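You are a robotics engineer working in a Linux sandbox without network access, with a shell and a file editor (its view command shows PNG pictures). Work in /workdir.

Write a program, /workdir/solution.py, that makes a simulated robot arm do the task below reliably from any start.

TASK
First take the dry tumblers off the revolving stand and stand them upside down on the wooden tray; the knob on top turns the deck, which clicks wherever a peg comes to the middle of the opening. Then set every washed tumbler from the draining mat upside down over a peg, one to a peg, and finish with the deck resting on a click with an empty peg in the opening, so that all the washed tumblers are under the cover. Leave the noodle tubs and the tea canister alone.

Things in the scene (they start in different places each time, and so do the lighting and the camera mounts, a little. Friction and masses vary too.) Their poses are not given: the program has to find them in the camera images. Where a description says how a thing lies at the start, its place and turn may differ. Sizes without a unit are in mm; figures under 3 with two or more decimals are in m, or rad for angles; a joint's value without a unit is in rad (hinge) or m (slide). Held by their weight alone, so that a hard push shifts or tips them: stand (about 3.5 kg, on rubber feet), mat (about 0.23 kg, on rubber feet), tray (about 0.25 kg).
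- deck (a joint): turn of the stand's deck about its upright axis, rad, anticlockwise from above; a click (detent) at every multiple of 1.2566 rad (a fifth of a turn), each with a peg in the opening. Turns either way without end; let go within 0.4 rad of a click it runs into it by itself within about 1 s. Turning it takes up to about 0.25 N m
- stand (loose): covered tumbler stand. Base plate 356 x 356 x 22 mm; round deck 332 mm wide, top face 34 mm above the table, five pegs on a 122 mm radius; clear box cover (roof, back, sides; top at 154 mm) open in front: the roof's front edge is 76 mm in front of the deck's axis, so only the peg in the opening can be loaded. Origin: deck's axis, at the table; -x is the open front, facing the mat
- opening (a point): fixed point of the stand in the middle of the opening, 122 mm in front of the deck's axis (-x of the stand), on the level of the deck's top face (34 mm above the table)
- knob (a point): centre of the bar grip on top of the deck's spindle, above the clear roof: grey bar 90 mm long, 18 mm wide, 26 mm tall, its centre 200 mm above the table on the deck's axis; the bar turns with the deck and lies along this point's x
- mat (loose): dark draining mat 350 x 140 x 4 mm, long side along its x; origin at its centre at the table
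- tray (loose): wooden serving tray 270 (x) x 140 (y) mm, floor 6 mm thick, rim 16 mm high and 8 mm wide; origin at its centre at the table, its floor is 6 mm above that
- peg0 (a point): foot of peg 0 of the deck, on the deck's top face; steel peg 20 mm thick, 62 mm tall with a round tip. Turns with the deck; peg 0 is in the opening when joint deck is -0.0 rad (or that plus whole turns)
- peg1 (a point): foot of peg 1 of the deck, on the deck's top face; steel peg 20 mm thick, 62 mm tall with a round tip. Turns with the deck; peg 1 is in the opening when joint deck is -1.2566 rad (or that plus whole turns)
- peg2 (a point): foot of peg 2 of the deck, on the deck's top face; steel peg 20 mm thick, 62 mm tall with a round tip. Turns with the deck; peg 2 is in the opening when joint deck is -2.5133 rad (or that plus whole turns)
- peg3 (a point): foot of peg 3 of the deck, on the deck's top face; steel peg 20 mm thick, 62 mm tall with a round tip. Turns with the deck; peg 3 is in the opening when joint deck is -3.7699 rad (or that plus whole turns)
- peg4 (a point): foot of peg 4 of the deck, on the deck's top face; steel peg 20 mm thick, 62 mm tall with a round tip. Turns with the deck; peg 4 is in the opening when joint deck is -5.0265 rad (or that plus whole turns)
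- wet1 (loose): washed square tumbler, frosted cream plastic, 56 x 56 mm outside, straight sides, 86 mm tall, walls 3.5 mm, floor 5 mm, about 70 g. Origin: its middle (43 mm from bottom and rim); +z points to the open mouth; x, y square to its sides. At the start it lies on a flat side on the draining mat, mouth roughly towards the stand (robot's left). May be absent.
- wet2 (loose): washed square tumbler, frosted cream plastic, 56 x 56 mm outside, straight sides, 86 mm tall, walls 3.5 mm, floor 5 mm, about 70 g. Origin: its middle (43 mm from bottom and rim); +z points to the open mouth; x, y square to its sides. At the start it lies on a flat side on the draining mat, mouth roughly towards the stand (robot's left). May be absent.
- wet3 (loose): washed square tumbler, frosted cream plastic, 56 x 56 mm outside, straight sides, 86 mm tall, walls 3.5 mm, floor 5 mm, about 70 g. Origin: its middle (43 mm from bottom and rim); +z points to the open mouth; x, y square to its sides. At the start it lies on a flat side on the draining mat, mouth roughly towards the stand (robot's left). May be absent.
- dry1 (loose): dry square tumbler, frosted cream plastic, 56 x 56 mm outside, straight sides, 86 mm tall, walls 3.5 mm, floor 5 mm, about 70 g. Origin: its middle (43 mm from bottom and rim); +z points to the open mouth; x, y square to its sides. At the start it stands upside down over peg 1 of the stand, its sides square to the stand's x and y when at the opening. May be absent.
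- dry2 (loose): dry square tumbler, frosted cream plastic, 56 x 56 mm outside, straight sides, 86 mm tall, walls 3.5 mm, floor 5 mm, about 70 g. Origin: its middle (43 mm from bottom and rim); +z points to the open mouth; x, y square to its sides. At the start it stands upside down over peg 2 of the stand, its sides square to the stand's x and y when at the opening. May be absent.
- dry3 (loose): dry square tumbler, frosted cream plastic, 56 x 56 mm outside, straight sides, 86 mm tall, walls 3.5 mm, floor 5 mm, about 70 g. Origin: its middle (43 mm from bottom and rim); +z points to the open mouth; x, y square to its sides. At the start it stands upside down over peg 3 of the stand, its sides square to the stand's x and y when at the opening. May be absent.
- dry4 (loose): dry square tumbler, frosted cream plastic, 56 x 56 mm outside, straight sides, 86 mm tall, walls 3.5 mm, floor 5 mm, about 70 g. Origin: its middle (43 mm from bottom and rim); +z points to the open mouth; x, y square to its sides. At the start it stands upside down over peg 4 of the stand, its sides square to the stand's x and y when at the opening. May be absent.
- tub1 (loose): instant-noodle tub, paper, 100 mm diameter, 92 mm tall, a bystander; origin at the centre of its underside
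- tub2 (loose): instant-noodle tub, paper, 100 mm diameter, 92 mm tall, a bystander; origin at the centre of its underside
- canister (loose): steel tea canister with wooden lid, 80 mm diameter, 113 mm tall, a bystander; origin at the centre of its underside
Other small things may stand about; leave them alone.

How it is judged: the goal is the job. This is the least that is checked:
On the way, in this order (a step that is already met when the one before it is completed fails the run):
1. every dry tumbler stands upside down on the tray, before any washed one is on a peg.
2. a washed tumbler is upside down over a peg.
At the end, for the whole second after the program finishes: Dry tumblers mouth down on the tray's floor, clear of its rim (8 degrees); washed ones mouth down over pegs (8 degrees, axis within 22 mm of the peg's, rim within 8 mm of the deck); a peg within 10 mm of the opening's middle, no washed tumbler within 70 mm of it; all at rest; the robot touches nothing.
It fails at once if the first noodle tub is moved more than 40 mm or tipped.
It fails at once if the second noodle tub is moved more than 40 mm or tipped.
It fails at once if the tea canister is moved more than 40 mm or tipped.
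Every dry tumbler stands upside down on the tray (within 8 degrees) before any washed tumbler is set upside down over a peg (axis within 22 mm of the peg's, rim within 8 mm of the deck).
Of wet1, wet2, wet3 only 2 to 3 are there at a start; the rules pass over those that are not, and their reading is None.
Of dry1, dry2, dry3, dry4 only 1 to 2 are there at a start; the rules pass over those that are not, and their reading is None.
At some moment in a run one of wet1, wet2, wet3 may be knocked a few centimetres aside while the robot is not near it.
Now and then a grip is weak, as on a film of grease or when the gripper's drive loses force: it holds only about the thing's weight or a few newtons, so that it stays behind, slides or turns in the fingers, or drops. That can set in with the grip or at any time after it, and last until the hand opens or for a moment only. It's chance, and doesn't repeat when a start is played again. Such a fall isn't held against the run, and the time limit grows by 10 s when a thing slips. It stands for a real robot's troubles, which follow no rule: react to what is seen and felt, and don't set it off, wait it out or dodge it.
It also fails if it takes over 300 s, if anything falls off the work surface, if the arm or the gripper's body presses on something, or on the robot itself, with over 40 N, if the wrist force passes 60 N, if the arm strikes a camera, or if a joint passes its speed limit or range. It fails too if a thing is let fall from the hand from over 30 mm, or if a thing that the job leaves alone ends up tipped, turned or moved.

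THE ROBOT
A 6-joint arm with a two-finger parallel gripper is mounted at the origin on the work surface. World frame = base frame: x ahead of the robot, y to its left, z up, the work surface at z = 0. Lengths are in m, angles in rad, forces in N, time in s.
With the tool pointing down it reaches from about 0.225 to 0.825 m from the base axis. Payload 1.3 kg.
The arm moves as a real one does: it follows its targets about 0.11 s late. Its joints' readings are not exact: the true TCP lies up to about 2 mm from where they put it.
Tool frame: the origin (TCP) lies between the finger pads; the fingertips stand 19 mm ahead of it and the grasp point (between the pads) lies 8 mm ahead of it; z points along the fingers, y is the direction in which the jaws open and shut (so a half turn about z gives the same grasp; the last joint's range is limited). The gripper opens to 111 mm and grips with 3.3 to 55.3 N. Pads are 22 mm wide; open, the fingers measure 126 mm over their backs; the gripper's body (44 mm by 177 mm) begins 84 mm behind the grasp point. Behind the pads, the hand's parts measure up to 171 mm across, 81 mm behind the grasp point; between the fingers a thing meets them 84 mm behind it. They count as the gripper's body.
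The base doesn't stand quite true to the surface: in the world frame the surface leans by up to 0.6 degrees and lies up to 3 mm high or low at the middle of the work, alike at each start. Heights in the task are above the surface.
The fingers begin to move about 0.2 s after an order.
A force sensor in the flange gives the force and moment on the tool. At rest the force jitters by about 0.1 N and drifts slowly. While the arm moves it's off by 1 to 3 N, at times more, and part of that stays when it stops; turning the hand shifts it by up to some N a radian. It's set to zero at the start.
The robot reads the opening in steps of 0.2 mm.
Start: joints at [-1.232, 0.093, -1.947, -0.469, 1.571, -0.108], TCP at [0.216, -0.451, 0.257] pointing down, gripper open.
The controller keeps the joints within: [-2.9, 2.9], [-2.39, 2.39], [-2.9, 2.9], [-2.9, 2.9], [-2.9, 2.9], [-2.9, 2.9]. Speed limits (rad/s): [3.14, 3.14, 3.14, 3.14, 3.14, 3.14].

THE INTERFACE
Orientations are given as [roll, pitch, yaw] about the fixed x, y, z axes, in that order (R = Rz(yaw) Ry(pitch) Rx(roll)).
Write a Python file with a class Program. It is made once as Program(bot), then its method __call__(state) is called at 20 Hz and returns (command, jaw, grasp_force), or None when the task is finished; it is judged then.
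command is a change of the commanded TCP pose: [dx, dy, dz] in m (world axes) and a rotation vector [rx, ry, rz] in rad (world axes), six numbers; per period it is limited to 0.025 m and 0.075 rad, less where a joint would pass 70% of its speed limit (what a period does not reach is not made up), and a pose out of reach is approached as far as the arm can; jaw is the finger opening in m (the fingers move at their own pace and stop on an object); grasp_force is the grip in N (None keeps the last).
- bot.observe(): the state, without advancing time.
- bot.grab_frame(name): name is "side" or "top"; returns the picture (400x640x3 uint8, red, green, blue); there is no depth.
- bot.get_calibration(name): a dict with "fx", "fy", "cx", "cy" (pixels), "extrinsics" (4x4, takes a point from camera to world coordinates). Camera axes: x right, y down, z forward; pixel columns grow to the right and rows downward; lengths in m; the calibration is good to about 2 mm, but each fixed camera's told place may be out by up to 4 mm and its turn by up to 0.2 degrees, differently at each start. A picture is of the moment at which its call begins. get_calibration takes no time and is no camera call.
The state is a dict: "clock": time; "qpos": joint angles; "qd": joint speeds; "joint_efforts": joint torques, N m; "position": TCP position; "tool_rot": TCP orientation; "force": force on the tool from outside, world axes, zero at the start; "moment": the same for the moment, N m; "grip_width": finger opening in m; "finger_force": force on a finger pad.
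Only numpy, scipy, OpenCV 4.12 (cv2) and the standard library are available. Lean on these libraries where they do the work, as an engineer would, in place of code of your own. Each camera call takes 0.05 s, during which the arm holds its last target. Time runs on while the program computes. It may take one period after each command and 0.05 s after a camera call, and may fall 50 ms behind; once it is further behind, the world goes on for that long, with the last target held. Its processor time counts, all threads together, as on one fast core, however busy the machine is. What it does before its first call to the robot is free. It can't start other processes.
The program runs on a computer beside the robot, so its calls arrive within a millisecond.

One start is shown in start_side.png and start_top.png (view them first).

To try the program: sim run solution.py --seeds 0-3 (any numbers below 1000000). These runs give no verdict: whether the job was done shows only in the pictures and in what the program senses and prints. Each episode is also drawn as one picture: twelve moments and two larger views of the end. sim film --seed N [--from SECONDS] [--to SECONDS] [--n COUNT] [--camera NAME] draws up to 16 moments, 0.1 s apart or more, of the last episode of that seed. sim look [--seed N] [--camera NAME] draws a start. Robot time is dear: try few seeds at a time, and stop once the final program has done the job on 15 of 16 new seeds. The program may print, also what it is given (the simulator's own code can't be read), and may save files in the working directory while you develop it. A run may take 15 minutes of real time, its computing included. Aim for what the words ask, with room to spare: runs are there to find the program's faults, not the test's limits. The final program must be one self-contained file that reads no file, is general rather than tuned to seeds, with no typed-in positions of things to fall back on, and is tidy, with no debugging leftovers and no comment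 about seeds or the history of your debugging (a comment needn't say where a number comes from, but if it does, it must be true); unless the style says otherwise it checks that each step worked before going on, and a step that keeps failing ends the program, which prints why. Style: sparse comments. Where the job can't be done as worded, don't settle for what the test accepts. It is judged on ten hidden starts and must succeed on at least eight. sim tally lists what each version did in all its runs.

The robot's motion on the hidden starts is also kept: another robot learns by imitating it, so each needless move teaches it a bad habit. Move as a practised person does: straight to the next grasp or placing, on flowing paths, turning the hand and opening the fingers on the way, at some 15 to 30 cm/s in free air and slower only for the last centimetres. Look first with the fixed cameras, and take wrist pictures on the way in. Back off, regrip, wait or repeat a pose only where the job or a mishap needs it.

View /workdir/start_side.png

View /workdir/start_top.png

```bash
cd /workdir; ls -la; sim --help; sim run --help; sim look --help; sim film --help; nproc; python3 -c "import numpy, scipy, cv2; print(numpy.__version__, scipy.__version__, cv2.__version__)"; pip list 2>/dev/null
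```

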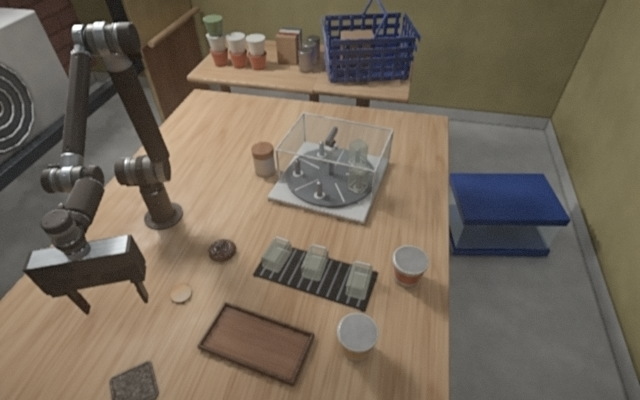

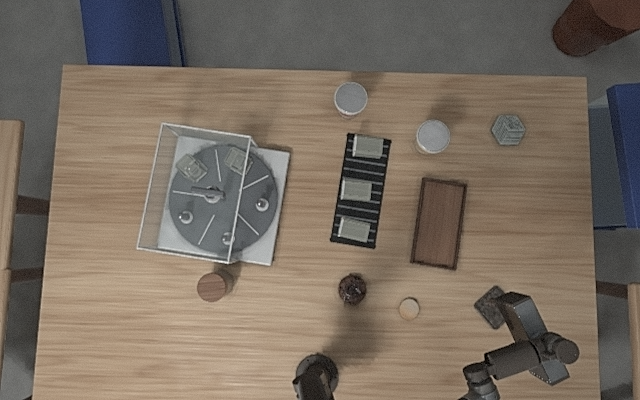

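```text
total 716
drwxr-xr-x  3 agent agent   4096 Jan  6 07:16 .
drwxr-xr-x 23 root  root    4096 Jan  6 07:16 ..
drwxr-xr-x  2 agent agent   4096 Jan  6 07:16 pics
-rw-r--r--  1 agent agent 335561 Jan  1  1970 start_side.png
-rw-r--r--  1 agent agent 381334 Jan  1  1970 start_top.png
usage: sim [-h] {run,look,film,tally} ...

positional arguments:
  {run,look,film,tally}

options:
  -h, --help            show this help message and exit
usage: sim run [-h] [--seeds SEEDS] [--film] program

positional arguments:
  program

options:
  -h, --help     show this help message and exit
  --seeds SEEDS
  --film
usage: sim look [-h] [--seed SEED] [--camera CAMERA]

options:
  -h, --help       show this help message and exit
  --seed SEED
  --camera CAMERA
usage: sim film [-h] [--seed SEED] [--from START] [--to STOP] [--n N]
                [--camera CAMERA]

options:
  -h, --help       show this help message and exit
  --seed SEED
  --from START
  --to STOP
  --n N
  --camera CAMERA
4
2.3.5 1.16.1 4.12.0
```

```bash
cd /workdir; mkdir -p data; cat > grab.py <<'E'
import numpy as np, cv2, pickle, os, time
class Program:
    def __init__(s,bot):
        s.bot=bot
        d={}
        for n in ('top','side'):
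            d[n]=[bot.grab_frame(n) for _ in range(4)]
            d[n+'_cal']=bot.get_calibration(n)
        d['state']=bot.observe()
        k=len(os.listdir('/workdir/data'))
        pickle.dump(d,open(f'/workdir/data/g{k}_{os.getpid()}.pkl','wb'))
        print(k,d['top_cal'],d['side_cal'],d['state'])
    def __call__(s,st):
        return None
E
time sim run grab.py --seeds 0-1; ls data pics; sim tally
```

```text
seed 0: ran (1.7 s)
  peaks (forces smoothed over 0.04 s; joint_speed as a share of its limit): {'wrist_N': 0.57, 'joint_speed': 0.01}
  printed:
    1 {'fx': 408.66337078554295, 'fy': 408.66337078554295, 'cx': 318.23358557488314, 'cy': 197.95110753062932, 'extrinsics': array([[-0.00593711, -0.99352519,  0.11345684,  0.40790247],
           [-0.99993029,  0.00474042, -0.01081447,  0.01340549],
           [ 0.01020662, -0.11351314, -0.99348407,  1.27151152],
           [ 0.        ,  0.        ,  0.        ,  1.        ]])} {'fx': 390.7218160584617, 'fy': 390.7218160584617, 'cx': 319.5505068727669, 'cy': 208.97471532278013, 'extrinsics': array([[ 0.97066065,  0.17650646, -0.16328922,  0.72501774],
           [ 0.24028595, -0.68667422,  0.68610581, -0.77617607],
           [ 0.00897562, -0.70521202, -0.70893967,  0.94392373],
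           [ 0.        ,  0.        ,  0.        ,  1.        ]])} {'clock': 0.4, 'qpos': array([-1.23236118,  0.10444231, -1.94792295, -0.45861458,  1.57267434,
           -0.10757032]), 'qd': array([ 0.00190023, -0.00338432,  0.00081876, -0.00224501, -0.00736152,
            0.0005821 ]), 'joint_efforts': array([ 2.23282783e-02, -1.08275763e+01,  1.18384783e+01, -1.86448551e+00,
            5.02751391e-04, -4.85859540e-03]), 'position': array([ 0.21543147, -0.44916074,  0.24973955]), 'tool_rot': array([-3.13726064,  0.02262002, -1.12476342]), 'force': array([-0.3218254 , -0.0245428 , -0.06975285]), 'moment': array([ 0.00629169,  0.01226063, -0.0003414 ]), 'finger_force': 0.0, 'grip_width': 0.1111}
seed 1: ran (1.7 s)
  peaks (forces smoothed over 0.04 s; joint_speed as a share of its limit): {'wrist_N': 0.57, 'joint_speed': 0.01}
  printed:
    0 {'fx': 408.66337078554295, 'fy': 408.66337078554295, 'cx': 318.23358557488314, 'cy': 197.95110753062932, 'extrinsics': array([[-0.0201351 , -0.99225439,  0.12257978,  0.39280024],
           [-0.99977813,  0.01922425, -0.00860895,  0.02340573],
           [ 0.00618576, -0.12272592, -0.99242132,  1.29403222],
           [ 0.        ,  0.        ,  0.        ,  1.        ]])} {'fx': 390.7218160584617, 'fy': 390.7218160584617, 'cx': 319.5505068727669, 'cy': 208.97471532278013, 'extrinsics': array([[ 0.97621668,  0.14233199, -0.16353165,  0.72448503],
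           [ 0.21602402, -0.70226754,  0.67834646, -0.76152507],
           [-0.01829257, -0.6975399 , -0.71631241,  0.95798211],
           [ 0.        ,  0.        ,  0.        ,  1.        ]])} {'clock': 0.4, 'qpos': array([-1.23235543,  0.10444917, -1.94789158, -0.45859644,  1.57269853,
           -0.10759341]), 'qd': array([ 0.00154449, -0.00167006, -0.00071814, -0.00252612, -0.00905245,
           -0.00107879]), 'joint_efforts': array([ 2.86355607e-02, -1.08326613e+01,  1.18464767e+01, -1.85216327e+00,
            4.36986317e-03,  3.11659524e-03]), 'position': array([ 0.21544137, -0.44916536,  0.24974756]), 'tool_rot': array([-3.13723675,  0.022611  , -1.12473459]), 'force': array([ 0.17399391,  0.37012098, -0.2161008 ]), 'moment': array([ 0.01633875,  0.00830686, -0.01437381]), 'finger_force': 0.0, 'grip_width': 0.1111}
2 run
data:
g0_882.pkl
g1_881.pkl

pics:
version 1, grab.py: 2 runs, on seeds 0-1; peak wrist force 1 N, highest fall 0 mm, largest shift of a thing to be left alone 0 mm
The program as it stands hasn't run.

real	0m4.399s
user	0m0.024s
sys	0m0.004s
```

```bash
cd /workdir; rm data/*; cat > grab.py <<'E'
import numpy as np, cv2, pickle, os, time
class Program:
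    def __init__(s,bot):
        s.bot=bot
        d={}
        for n in ('top','side'):
            d[n]=[bot.grab_frame(n) for _ in range(4)]
            d[n+'_cal']=bot.get_calibration(n)
        d['state']=bot.observe()
        f=f'/workdir/data/g_{os.getpid()}.pkl'
        pickle.dump(d,open(f,'wb'))
        print(f)
    def __call__(s,st):
        return None
E
sim run grab.py --seeds 0-11 > log.txt; python3 - <<'E'
import re,os
t=open('log.txt').read()
for s,f in re.findall(r'seed (\d+):.*?(/workdir/data/\S+)',t,re.S): os.rename(f,f'data/s{s}.pkl')
import pickle,numpy as np,cv2
for n in ('top','side'):
    ims=[np.mean(pickle.load(open(f'data/s{s}.pkl','rb'))[n],0).astype(np.uint8)[...,::-1] for s in range(12)]
    cv2.imwrite(f'all_{n}.png',np.vstack([np.hstack(ims[i:i+3]) for i in range(0,12,3)]))
E
ls pics; sim look --seed 0; sim look --seed 0 --camera foo
```

View /workdir/all_top.png

View /workdir/all_side.png

```text
picture: /workdir/pics/look_1.png
refused: cameras: side, top
```

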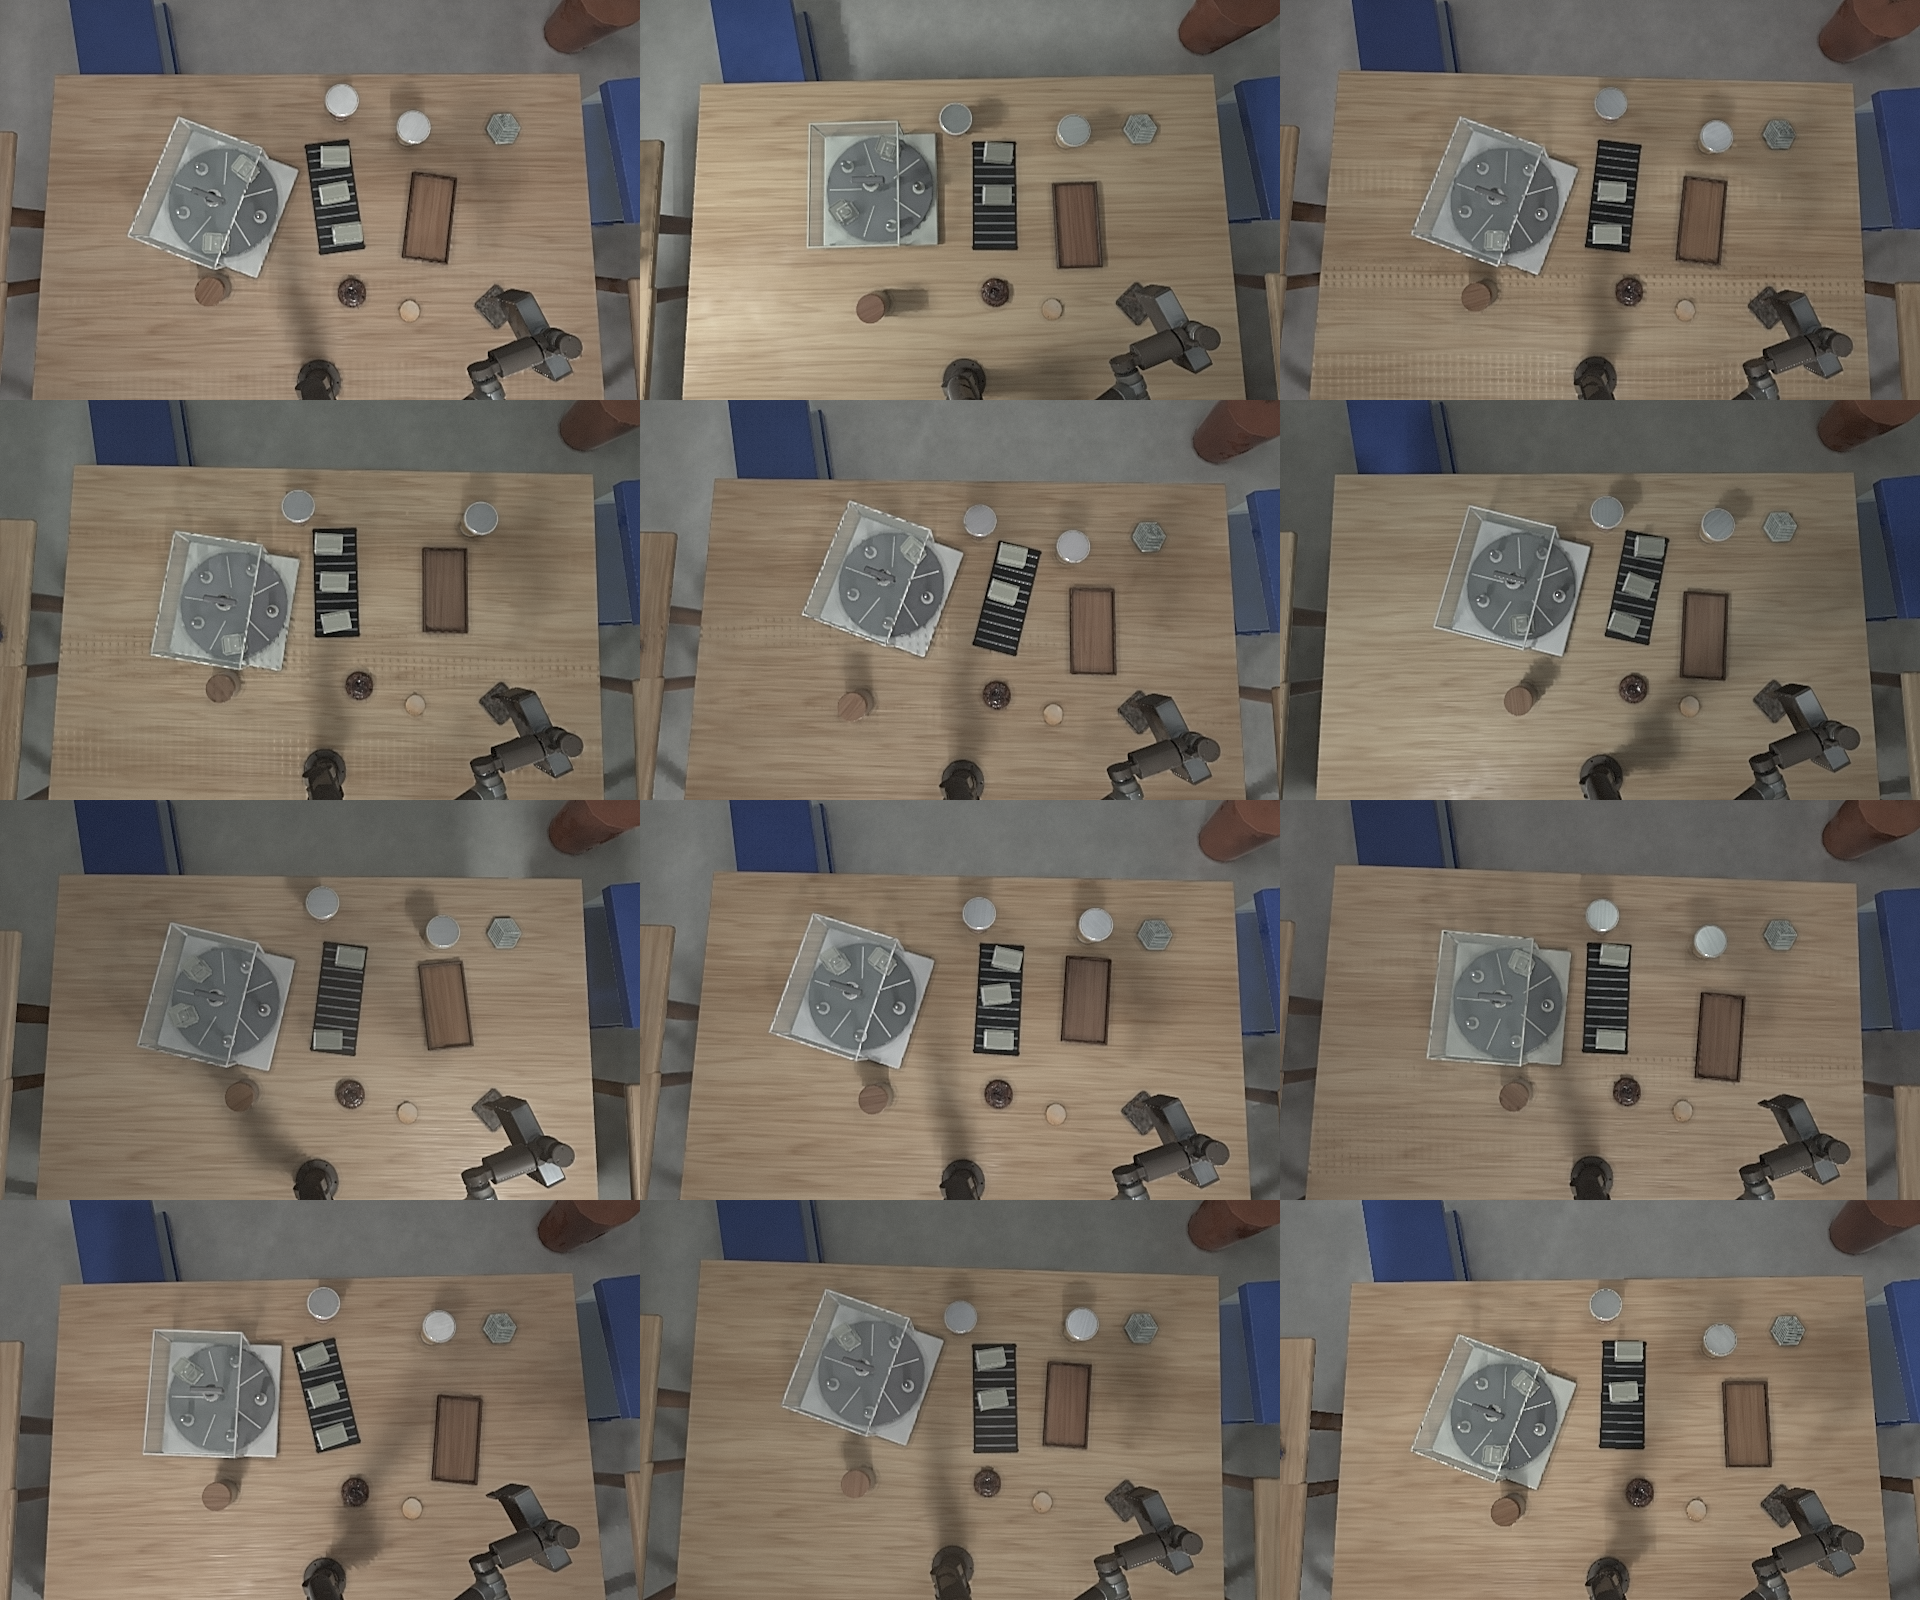

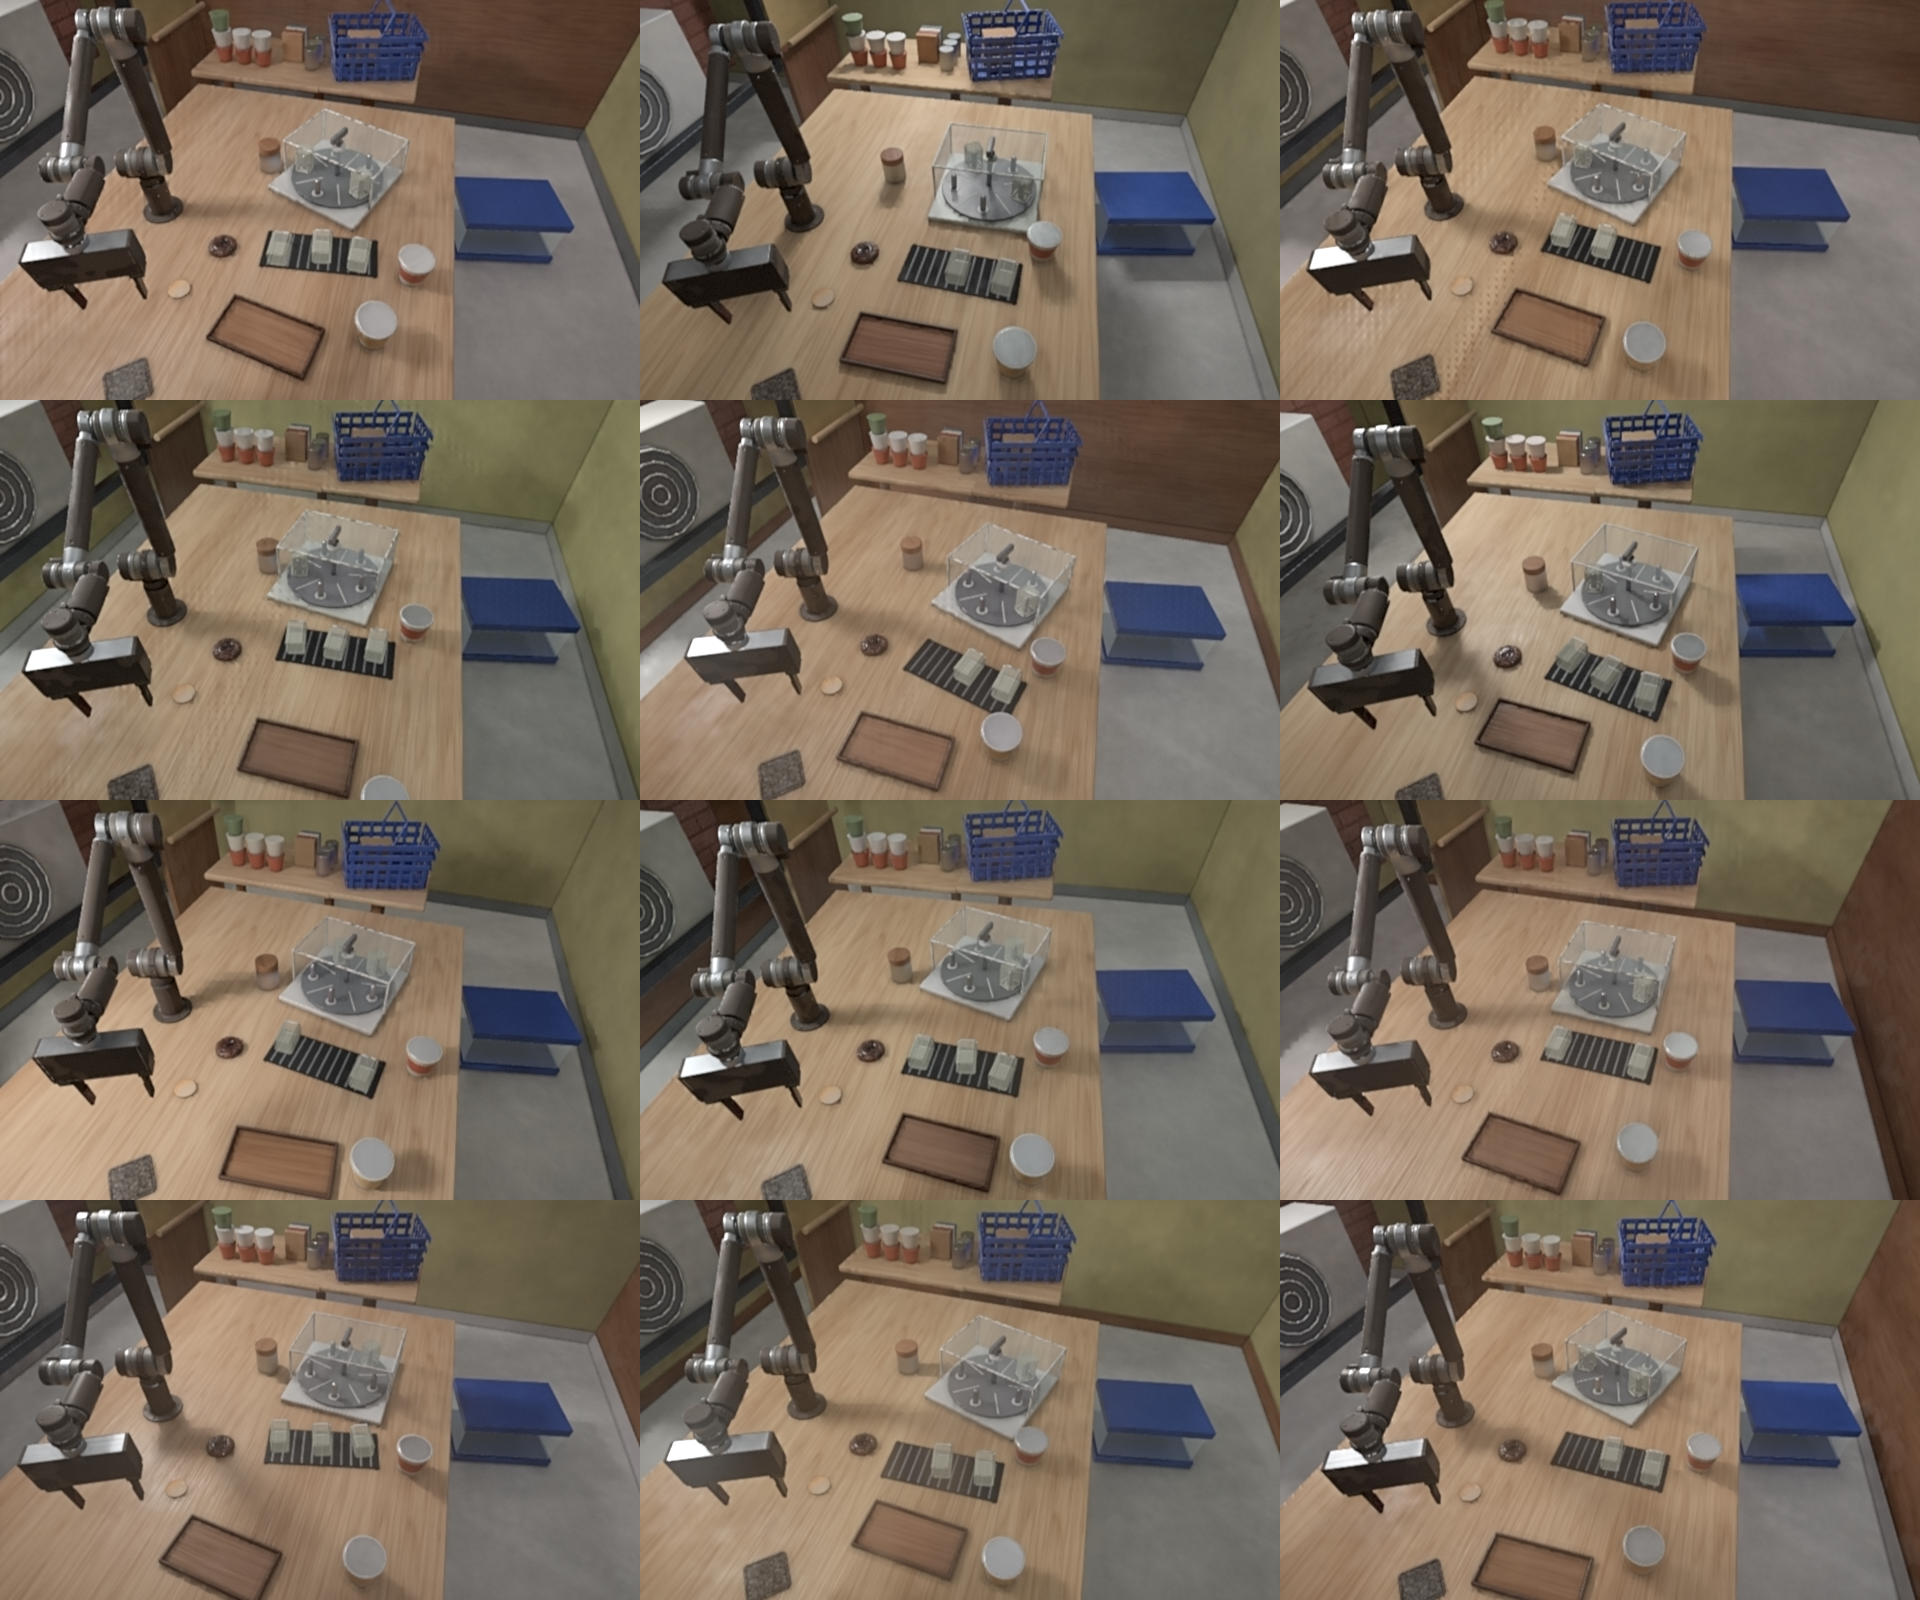

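```bash
cd /workdir; python3 - <<'E'
import pickle,numpy as np,cv2
def L(s,n): return np.mean(pickle.load(open(f'data/s{s}.pkl','rb'))[n],0).astype(np.uint8)[...,::-1]
z=lambda im,k:cv2.resize(im,None,fx=k,fy=k,interpolation=cv2.INTER_CUBIC)
cv2.imwrite('z1.png',np.vstack([z(L(0,'top')[90:290,110:480],5),z(L(7,'top')[90:290,110:480],5)]))
cv2.imwrite('z2.png',np.hstack([z(L(0,'side')[90:300,240:440],5),z(L(7,'side')[90:300,240:440],5)]))
E
```

View /workdir/z1.png

View /workdir/z2.png

View /workdir/pics/look_1.png

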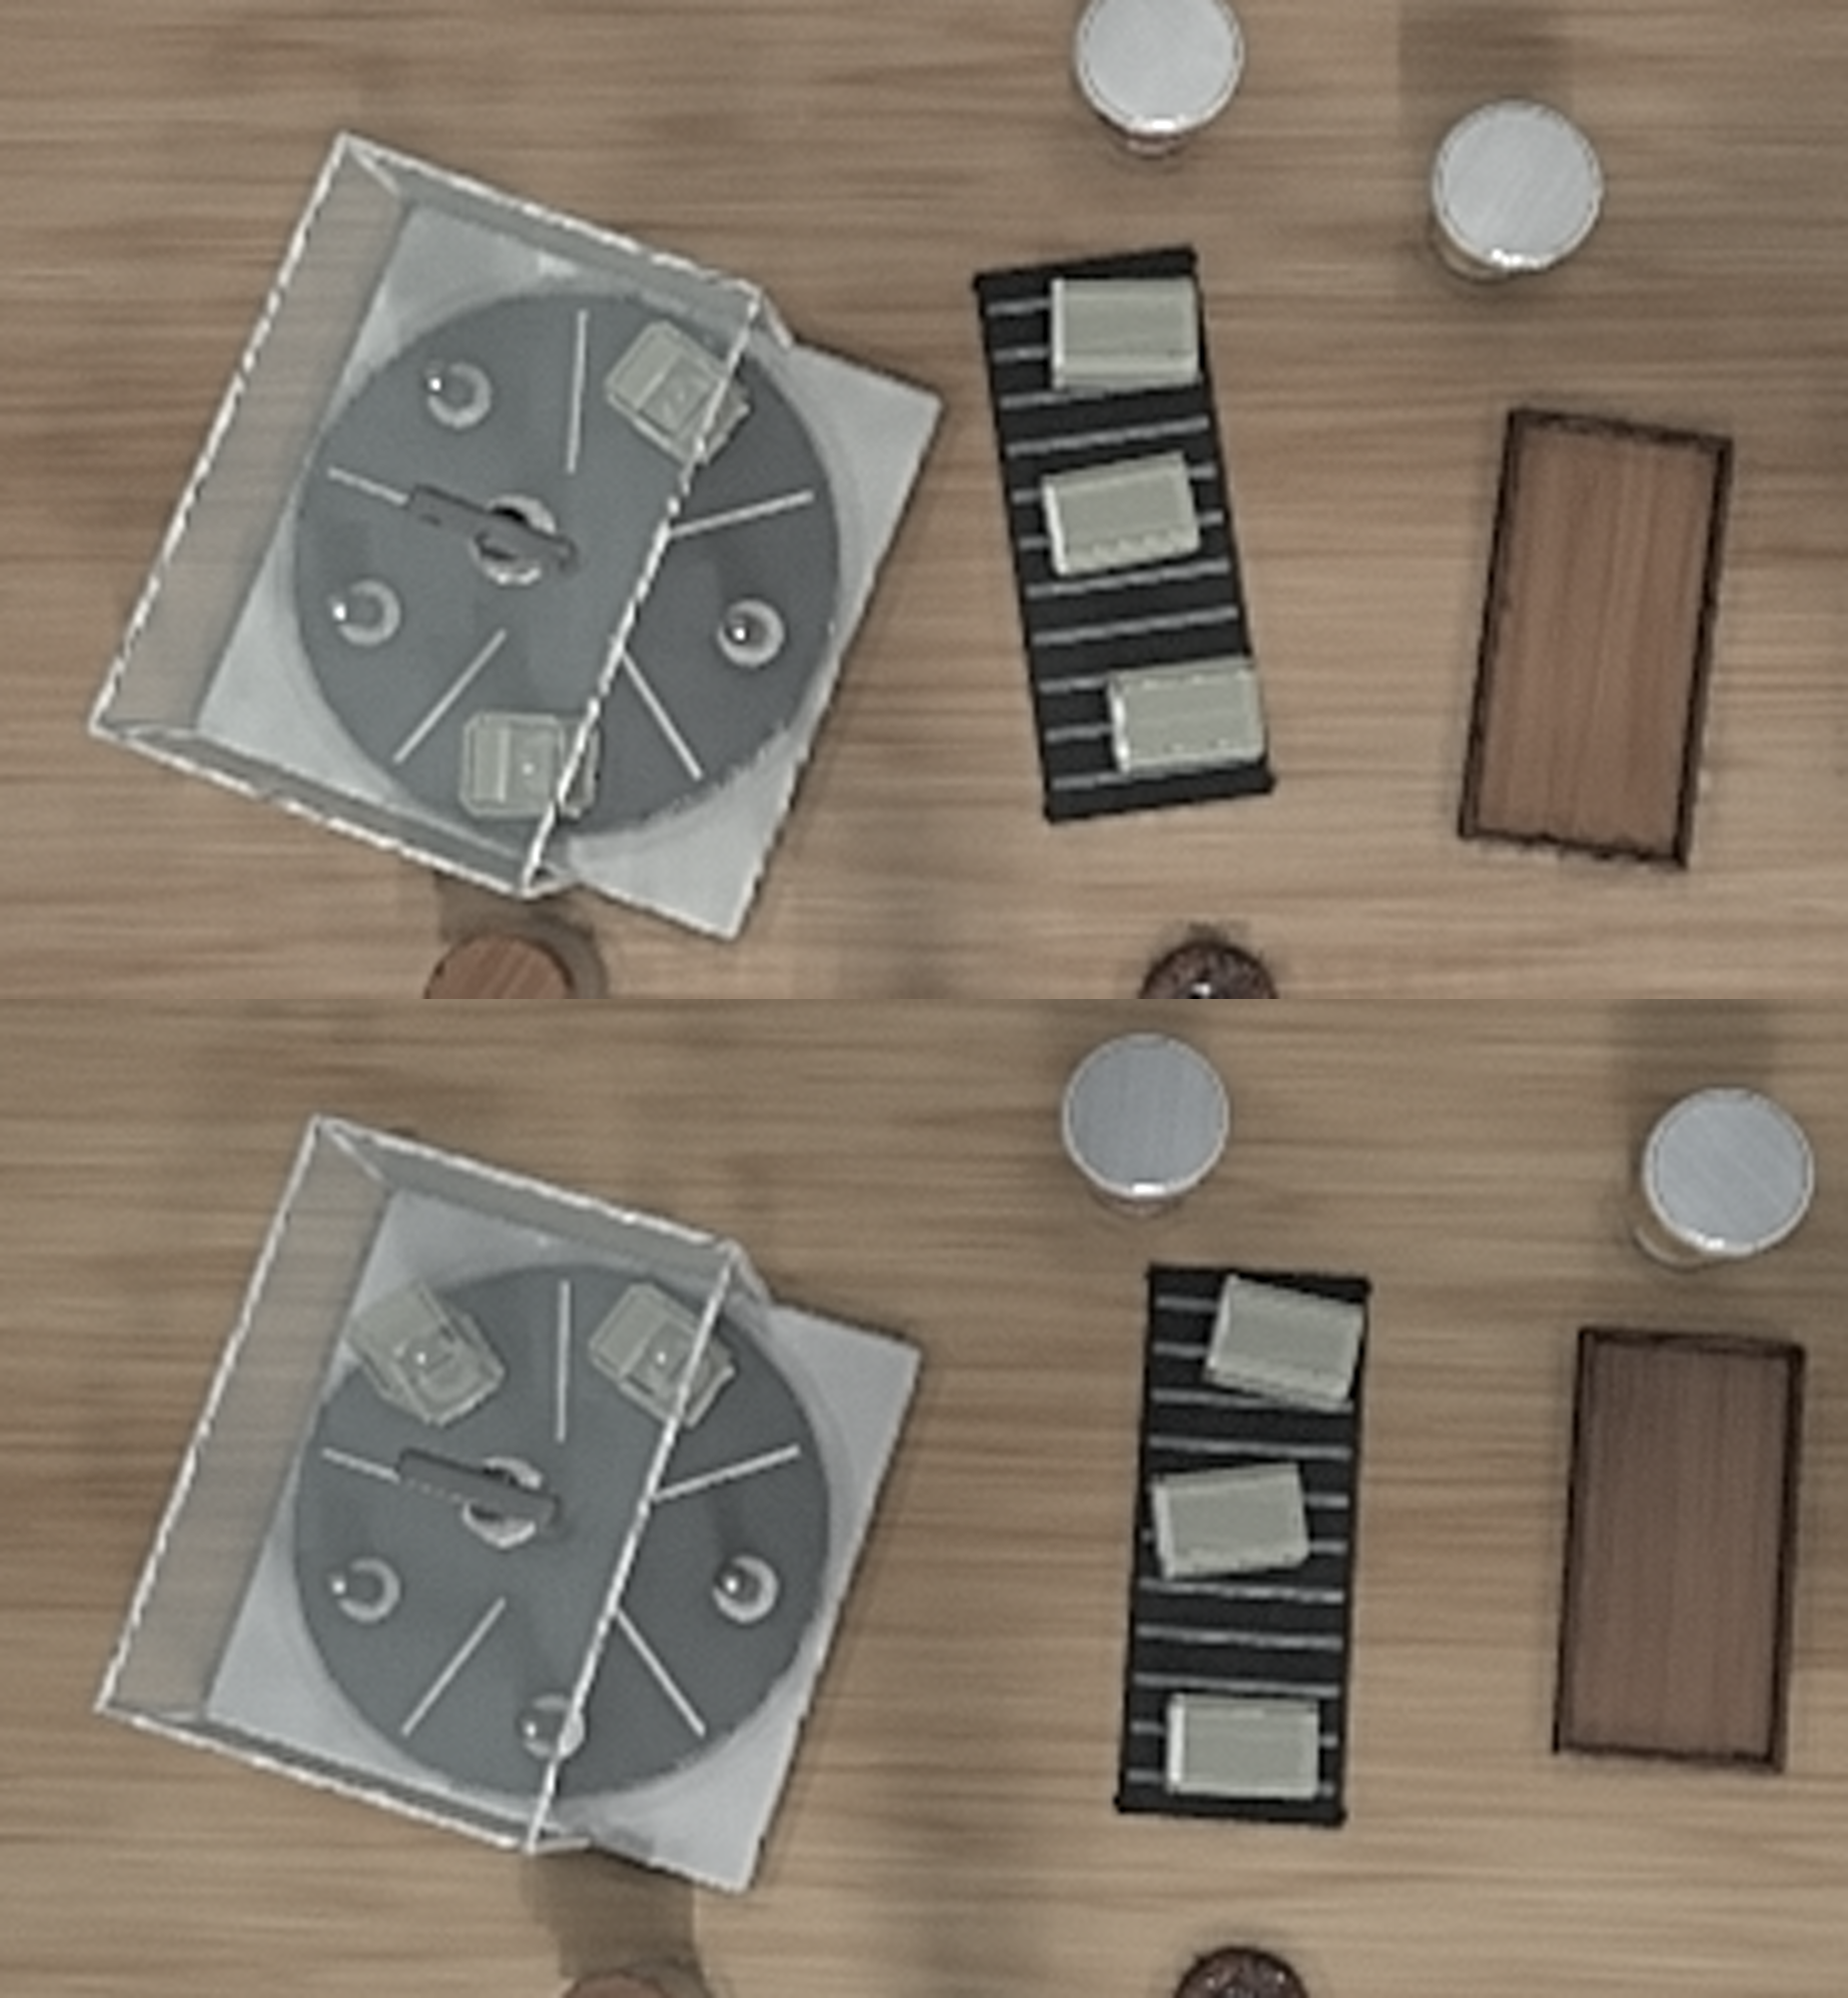

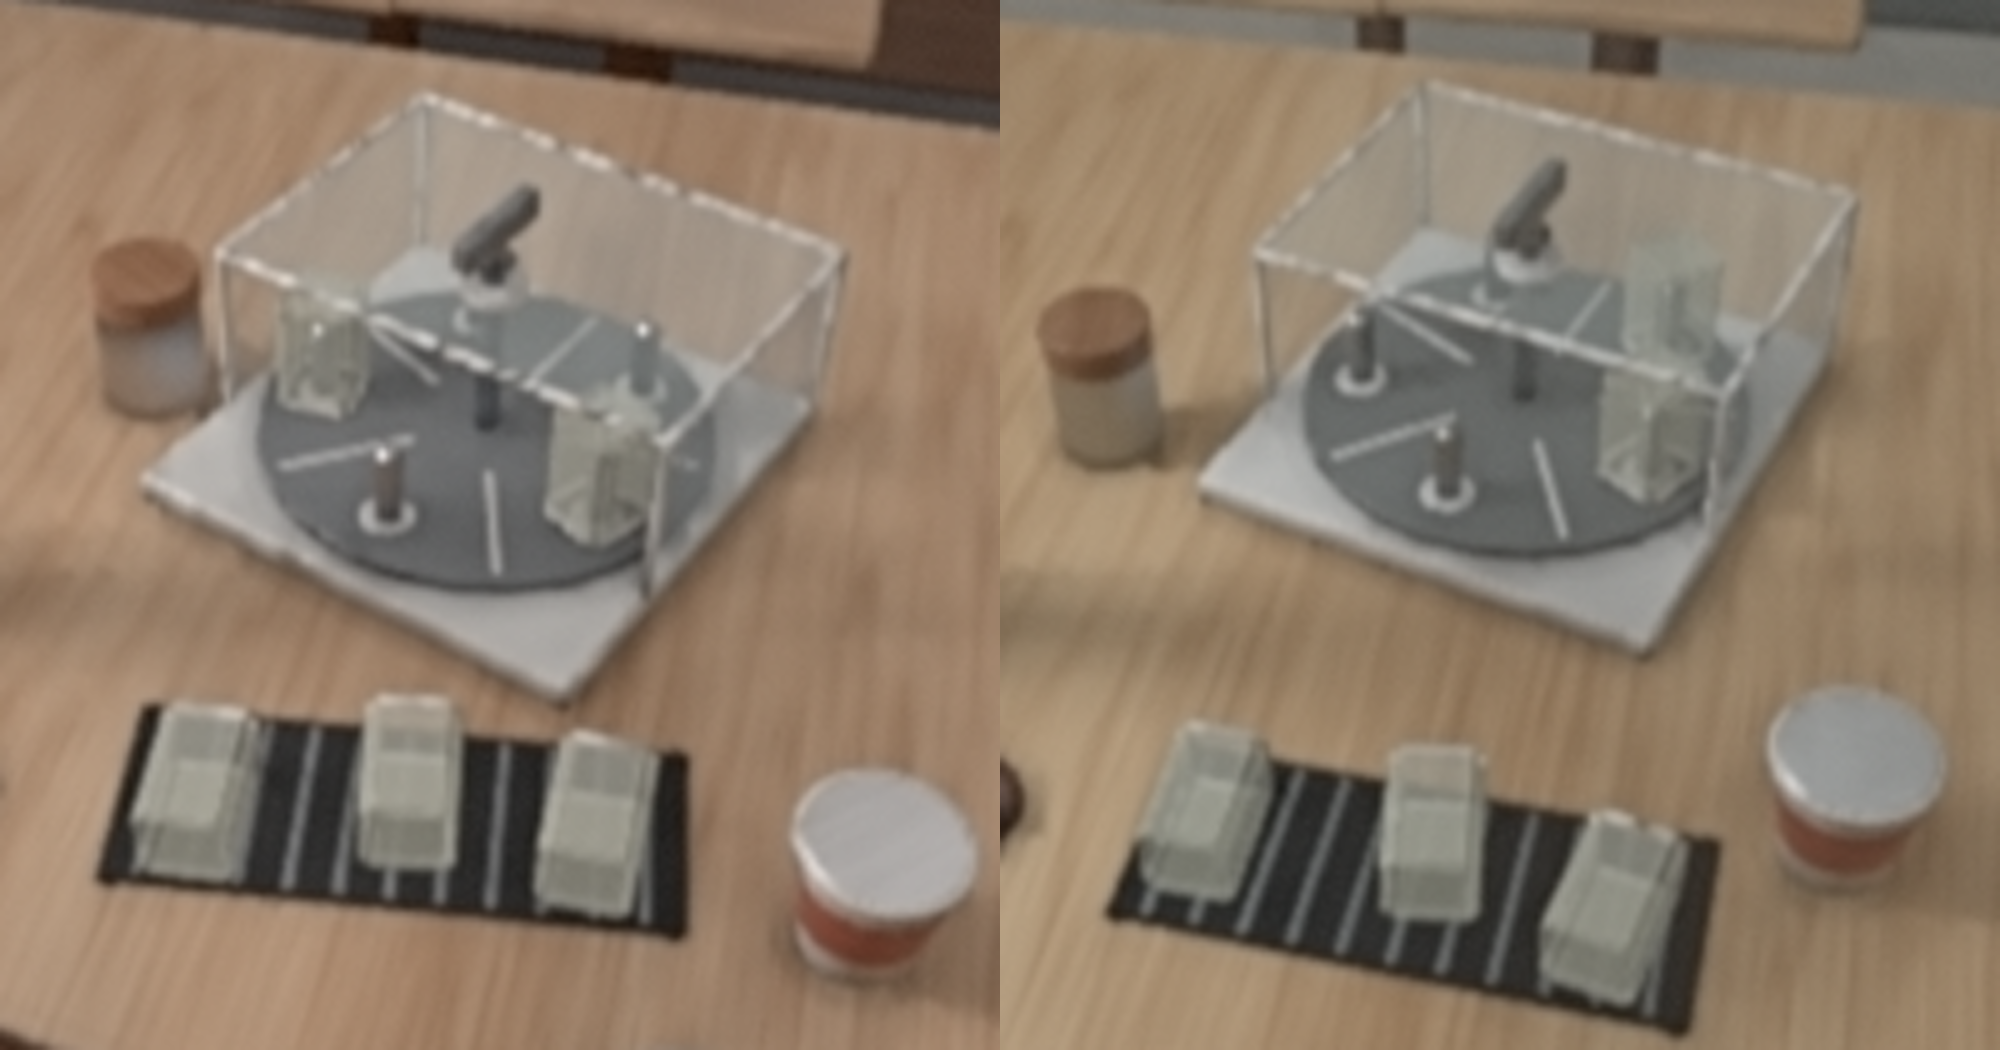

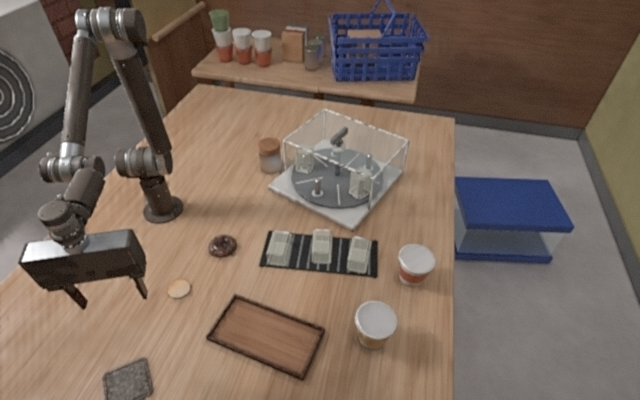

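```bash
cd /workdir; cat > probe.py <<'E'
import numpy as np, cv2, pickle
from scipy.spatial.transform import Rotation as Ro
def down(yaw,tilt=0): return Ro.from_euler('x',tilt)*Ro.from_euler('xyz',[np.pi,0,yaw])
class Program:
    def __init__(s,bot):
        s.bot=bot; s.log=[]; s.pics=[]; s.st=bot.observe(); s.p=s.st['position'].copy(); s.R=Ro.from_euler('xyz',s.st['tool_rot']); s.jaw=.111; s.g=s.run()
    def step(s,p,R):
        c=np.r_[p-s.p,(R*s.R.inv()).as_rotvec()]; s.p=p.copy(); s.R=R
        s.log.append((s.st,p.copy(),R.as_matrix(),s.jaw)); yield c,s.jaw,20
    def go(s,p,R,T,hold=12):
        p=np.array(p,float);p0,R0=s.p.copy(),s.R; rv=(R*R0.inv()).as_rotvec(); n=int(T*20)
        for i in range(1,n+1):
            u=i/n; u=u*u*(3-2*u); yield from s.step(p0+(p-p0)*u,Ro.from_rotvec(rv*u)*R0)
        for i in range(hold): yield from s.step(p,R)
        print(np.round(p,3),np.round((s.st['position']-p)*1e3,1),np.round((Ro.from_euler('xyz',s.st['tool_rot'])*R.inv()).as_rotvec(),4),np.round(s.st['qpos'],2),np.round(s.st['force'],1))
    def pic(s): s.pics.append((s.st,{n:s.bot.grab_frame(n) for n in('top','side')}))
    def touch(s,x,y,R):
        yield from s.go([x,y,.12],R,1.5,0); yield from s.go([x,y,.04],R,.8)
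        f0=s.st['force'][2]
        while s.st['force'][2]-f0<8 and s.p[2]>0:
            yield from s.step(s.p-[0,0,.0006],R)
            if s.st['force'][2]-f0>1: print('  t',np.round(s.st['position'],4),round(s.p[2],4),np.round(s.st['force'][2]-f0,1))
        yield from s.go([x,y,.15],R,.8,0)
    def run(s):
        for i in range(10): yield from s.step(s.p,s.R)
        yield from s.go([.53,.33,.30],down(-.3),3.5); s.pic()
        yield from s.go([.53,.33,.30],down(-1.57),1.5); s.pic()
        s.jaw=.08
        yield from s.go([.49,.22,.24],down(-1.57,.785),1.5); s.pic()
        yield from s.go([.55,-.03,.15],down(-1.57,.785),1.5); s.pic()
        yield from s.go([.55,-.03,.2],down(0,.785),1.8); s.pic()
        yield from s.go([.55,-.03,.2],down(1.57,.785),1.8); s.pic()
        s.jaw=0.0
        yield from s.go([.4,-.15,.25],Ro.from_euler('y',-.4)*down(0),1.8); s.pic()
        yield from s.touch(.33,-.41,down(0))
        yield from s.touch(.6,-.46,down(0))
        yield from s.touch(.27,.08,down(0))
        yield from s.go([.55,.05,.3],down(0),1.5,0)
        yield from s.touch(.76,.13,down(0))
        pickle.dump((s.log,s.pics),open('/workdir/data/probe.pkl','wb'))
    def __call__(s,st):
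        s.st=st; return next(s.g,None)
E
python3 - <<'E'
import pickle,numpy as np,cv2
d=pickle.load(open('/workdir/data/s0.pkl','rb'));c=d['top_cal'];E=np.linalg.inv(c['extrinsics'])
for p in [(.33,-.41),(.6,-.46),(.27,.08),(.76,.13)]:
    q=E@[*p,0,1];print(p,q[0]/q[2]*c['fx']+c['cx'],q[1]/q[2]*c['fy']+c['cy'])
E
```

```text
(0.33, -0.41) 451.5998530906739 269.2740680091133
(0.6, -0.46) 463.70634431880194 182.50449231214589
(0.27, 0.08) 292.42330337583246 290.2658006066467
(0.76, 0.13) 276.90792080407806 133.62415822077793
```

```bash
cd /workdir; sed -i 's/touch(.33,-.41/touch(.42,-.55/; s/touch(.6,-.46/touch(.58,-.52/' probe.py; sed -i 's/yield from s.touch(.27,.08,down(0))/yield from s.go([.4,-.1,.22],down(0),2,0); yield from s.touch(.27,.08,down(0))/' probe.py; sim run probe.py --seeds 0; ls pics
```

```text
seed 0: ran (47.0 s)
  peaks (forces smoothed over 0.04 s; joint_speed as a share of its limit): {'wrist_N': 13.14, 'joint_speed': 0.7}
  printed:
    [0.53 0.33 0.3 ] [ 0.8 -2.3  7.8] [-0.0113 -0.0205  0.0001] [ 0.47  0.33 -1.49 -0.26  1.55  0.77] [-5.4 -1.  -0.4]
    [0.53 0.33 0.3 ] [ 0.8 -2.1  7.8] [-0.0228  0.0045 -0.0009] [ 0.47  0.34 -1.46 -0.22  1.55  2.04] [ 2.9 -1.  -0.2]
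    [0.49 0.22 0.24] [ 0.7 -1.9  7.7] [-0.0237  0.0026  0.0038] [ 0.05  0.2  -2.08 -0.74  2.33  1.63] [ 2.8 -2.2  4. ]
    [ 0.55 -0.03  0.15] [ 0.6 -2.   7.9] [-0.0224  0.0025  0.0032] [-0.4   0.43 -1.85 -0.34  2.26  1.04] [ 2.7 -1.9  4.1]
    [ 0.55 -0.03  0.2 ] [ 0.6 -1.9  7.7] [-0.0045 -0.0173 -0.0144] [-0.41  0.35 -1.8  -0.23  2.29 -0.53] [-7.2 -3.2  2.7]
    [ 0.55 -0.03  0.2 ] [ 0.7 -2.1  8.1] [ 0.0228 -0.0042 -0.0032] [-0.41  0.36 -1.78 -0.18  2.3  -2.13] [ -5.5 -10.1  -4. ]
    [ 0.4  -0.15  0.25] [ 0.6 -2.   7.9] [-0.0036 -0.0227 -0.0027] [-0.6  -0.13 -2.43 -1.08  1.8  -0.56] [-5.9 -2.8 -2.4]
    [ 0.42 -0.55  0.12] [-3.5  4.2  8.6] [-0.003  -0.0282 -0.004 ] [-1.    0.66 -1.55 -0.65  1.59 -1.  ] [-7.  -3.  -0.1]
    [ 0.42 -0.55  0.04] [ 0.8 -1.9  8.2] [-0.0051 -0.023   0.0011] [-1.    0.8  -1.57 -0.82  1.59 -1.  ] [-7.2 -2.6 -0.3]
      t [ 0.421  -0.5521  0.0267] 0.0166 3.8
      t [ 0.421  -0.5521  0.0267] 0.016 8.0
      t [ 0.4211 -0.5521  0.0266] 0.0154 8.7
    [ 0.42 -0.55  0.15] [-0.7  0.7 -9.1] [ 0.0066 -0.0155  0.0021] [-1.    0.65 -1.51 -0.59  1.59 -1.  ] [-6.8 -2.6  0.6]
    [ 0.58 -0.52  0.12] [2.4 2.6 8.1] [-0.004  -0.0228  0.0091] [-0.8   0.86 -1.16 -0.46  1.58 -0.81] [-7.3 -3.2 -0.1]
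    [ 0.58 -0.52  0.04] [-0.1 -3.1  8.4] [-0.0055 -0.0234 -0.0011] [-0.81  0.97 -1.2  -0.62  1.58 -0.81] [-6.9 -2.6 -0.2]
      t [ 0.581  -0.5221  0.0272] 0.0172 2.5
      t [ 0.5811 -0.5222  0.0272] 0.0166 2.7
      t [ 0.5811 -0.5222  0.0271] 0.016 5.6
      t [ 0.5812 -0.5222  0.0271] 0.0154 8.0
    [ 0.58 -0.52  0.15] [ -1.    0.1 -10.2] [ 0.0057 -0.0132  0.005 ] [-0.8   0.85 -1.13 -0.41  1.58 -0.81] [-6.3 -2.7 -0.1]
    [ 0.4  -0.1   0.22] [ 4.6 -2.2  9.9] [-0.0002 -0.0317  0.0084] [-0.38 -0.08 -2.23 -0.61  1.58 -0.39] [-6.6 -2.4 -0.5]
    [0.27 0.08 0.12] [ 2.7 -3.9 11.4] [-0.0034 -0.0287  0.0038] [ 0.09 -0.19 -2.73 -0.99  1.57  0.08] [-6.4 -3.1  0.2]
    [0.27 0.08 0.04] [ 0.7 -1.7  8. ] [-0.0035 -0.0232 -0.0002] [ 0.09  0.41 -2.88 -1.74  1.57  0.09] [-7.  -2.6 -0.3]
      t [0.2716 0.0782 0.0206] 0.0112 3.7
      t [0.2716 0.0782 0.0205] 0.0106 8.2
    [0.27 0.08 0.15] [ -5.4  -0.5 -11.5] [-0.0077 -0.0074  0.0091] [ 0.1  -0.25 -2.71 -0.9   1.56  0.09] [-7.  -2.7  0.4]
    [0.55 0.05 0.3 ] [-5.  -3.7 -2.7] [-0.0108 -0.0175 -0.0027] [-0.01  0.16 -1.75 -0.36  1.56 -0.01] [-6.8 -2.5 -0.3]
    [0.76 0.13 0.12] [-2.4 -4.3  2.3] [ 0.0007 -0.0173 -0.0019] [ 0.09  0.84 -1.21 -0.5   1.57  0.1 ] [-6.1 -2.8 -1. ]
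    [0.76 0.13 0.04] [ 2.  -1.5  3.5] [-0.0045 -0.0234  0.0008] [ 0.1   0.96 -1.24 -0.65  1.56  0.1 ] [-6.8 -2.6 -0. ]
      t [0.7616 0.1284 0.0224] 0.0184 1.7
      t [0.7622 0.1285 0.0225] 0.0172 1.0
      t [0.7623 0.1285 0.0224] 0.0166 5.8
      t [0.7622 0.1285 0.0224] 0.016 7.0
      t [0.7623 0.1285 0.0224] 0.0154 8.9
    [0.76 0.13 0.15] [ -1.   -2.1 -15. ] [-0.007  -0.0085 -0.0001] [ 0.1   0.83 -1.18 -0.45  1.56  0.1 ] [-7.5 -2.6  0.6]
seed 0 drawn, picture: /workdir/pics/film_15_0.png
1 run
film_15_0.png
look_1.png
```

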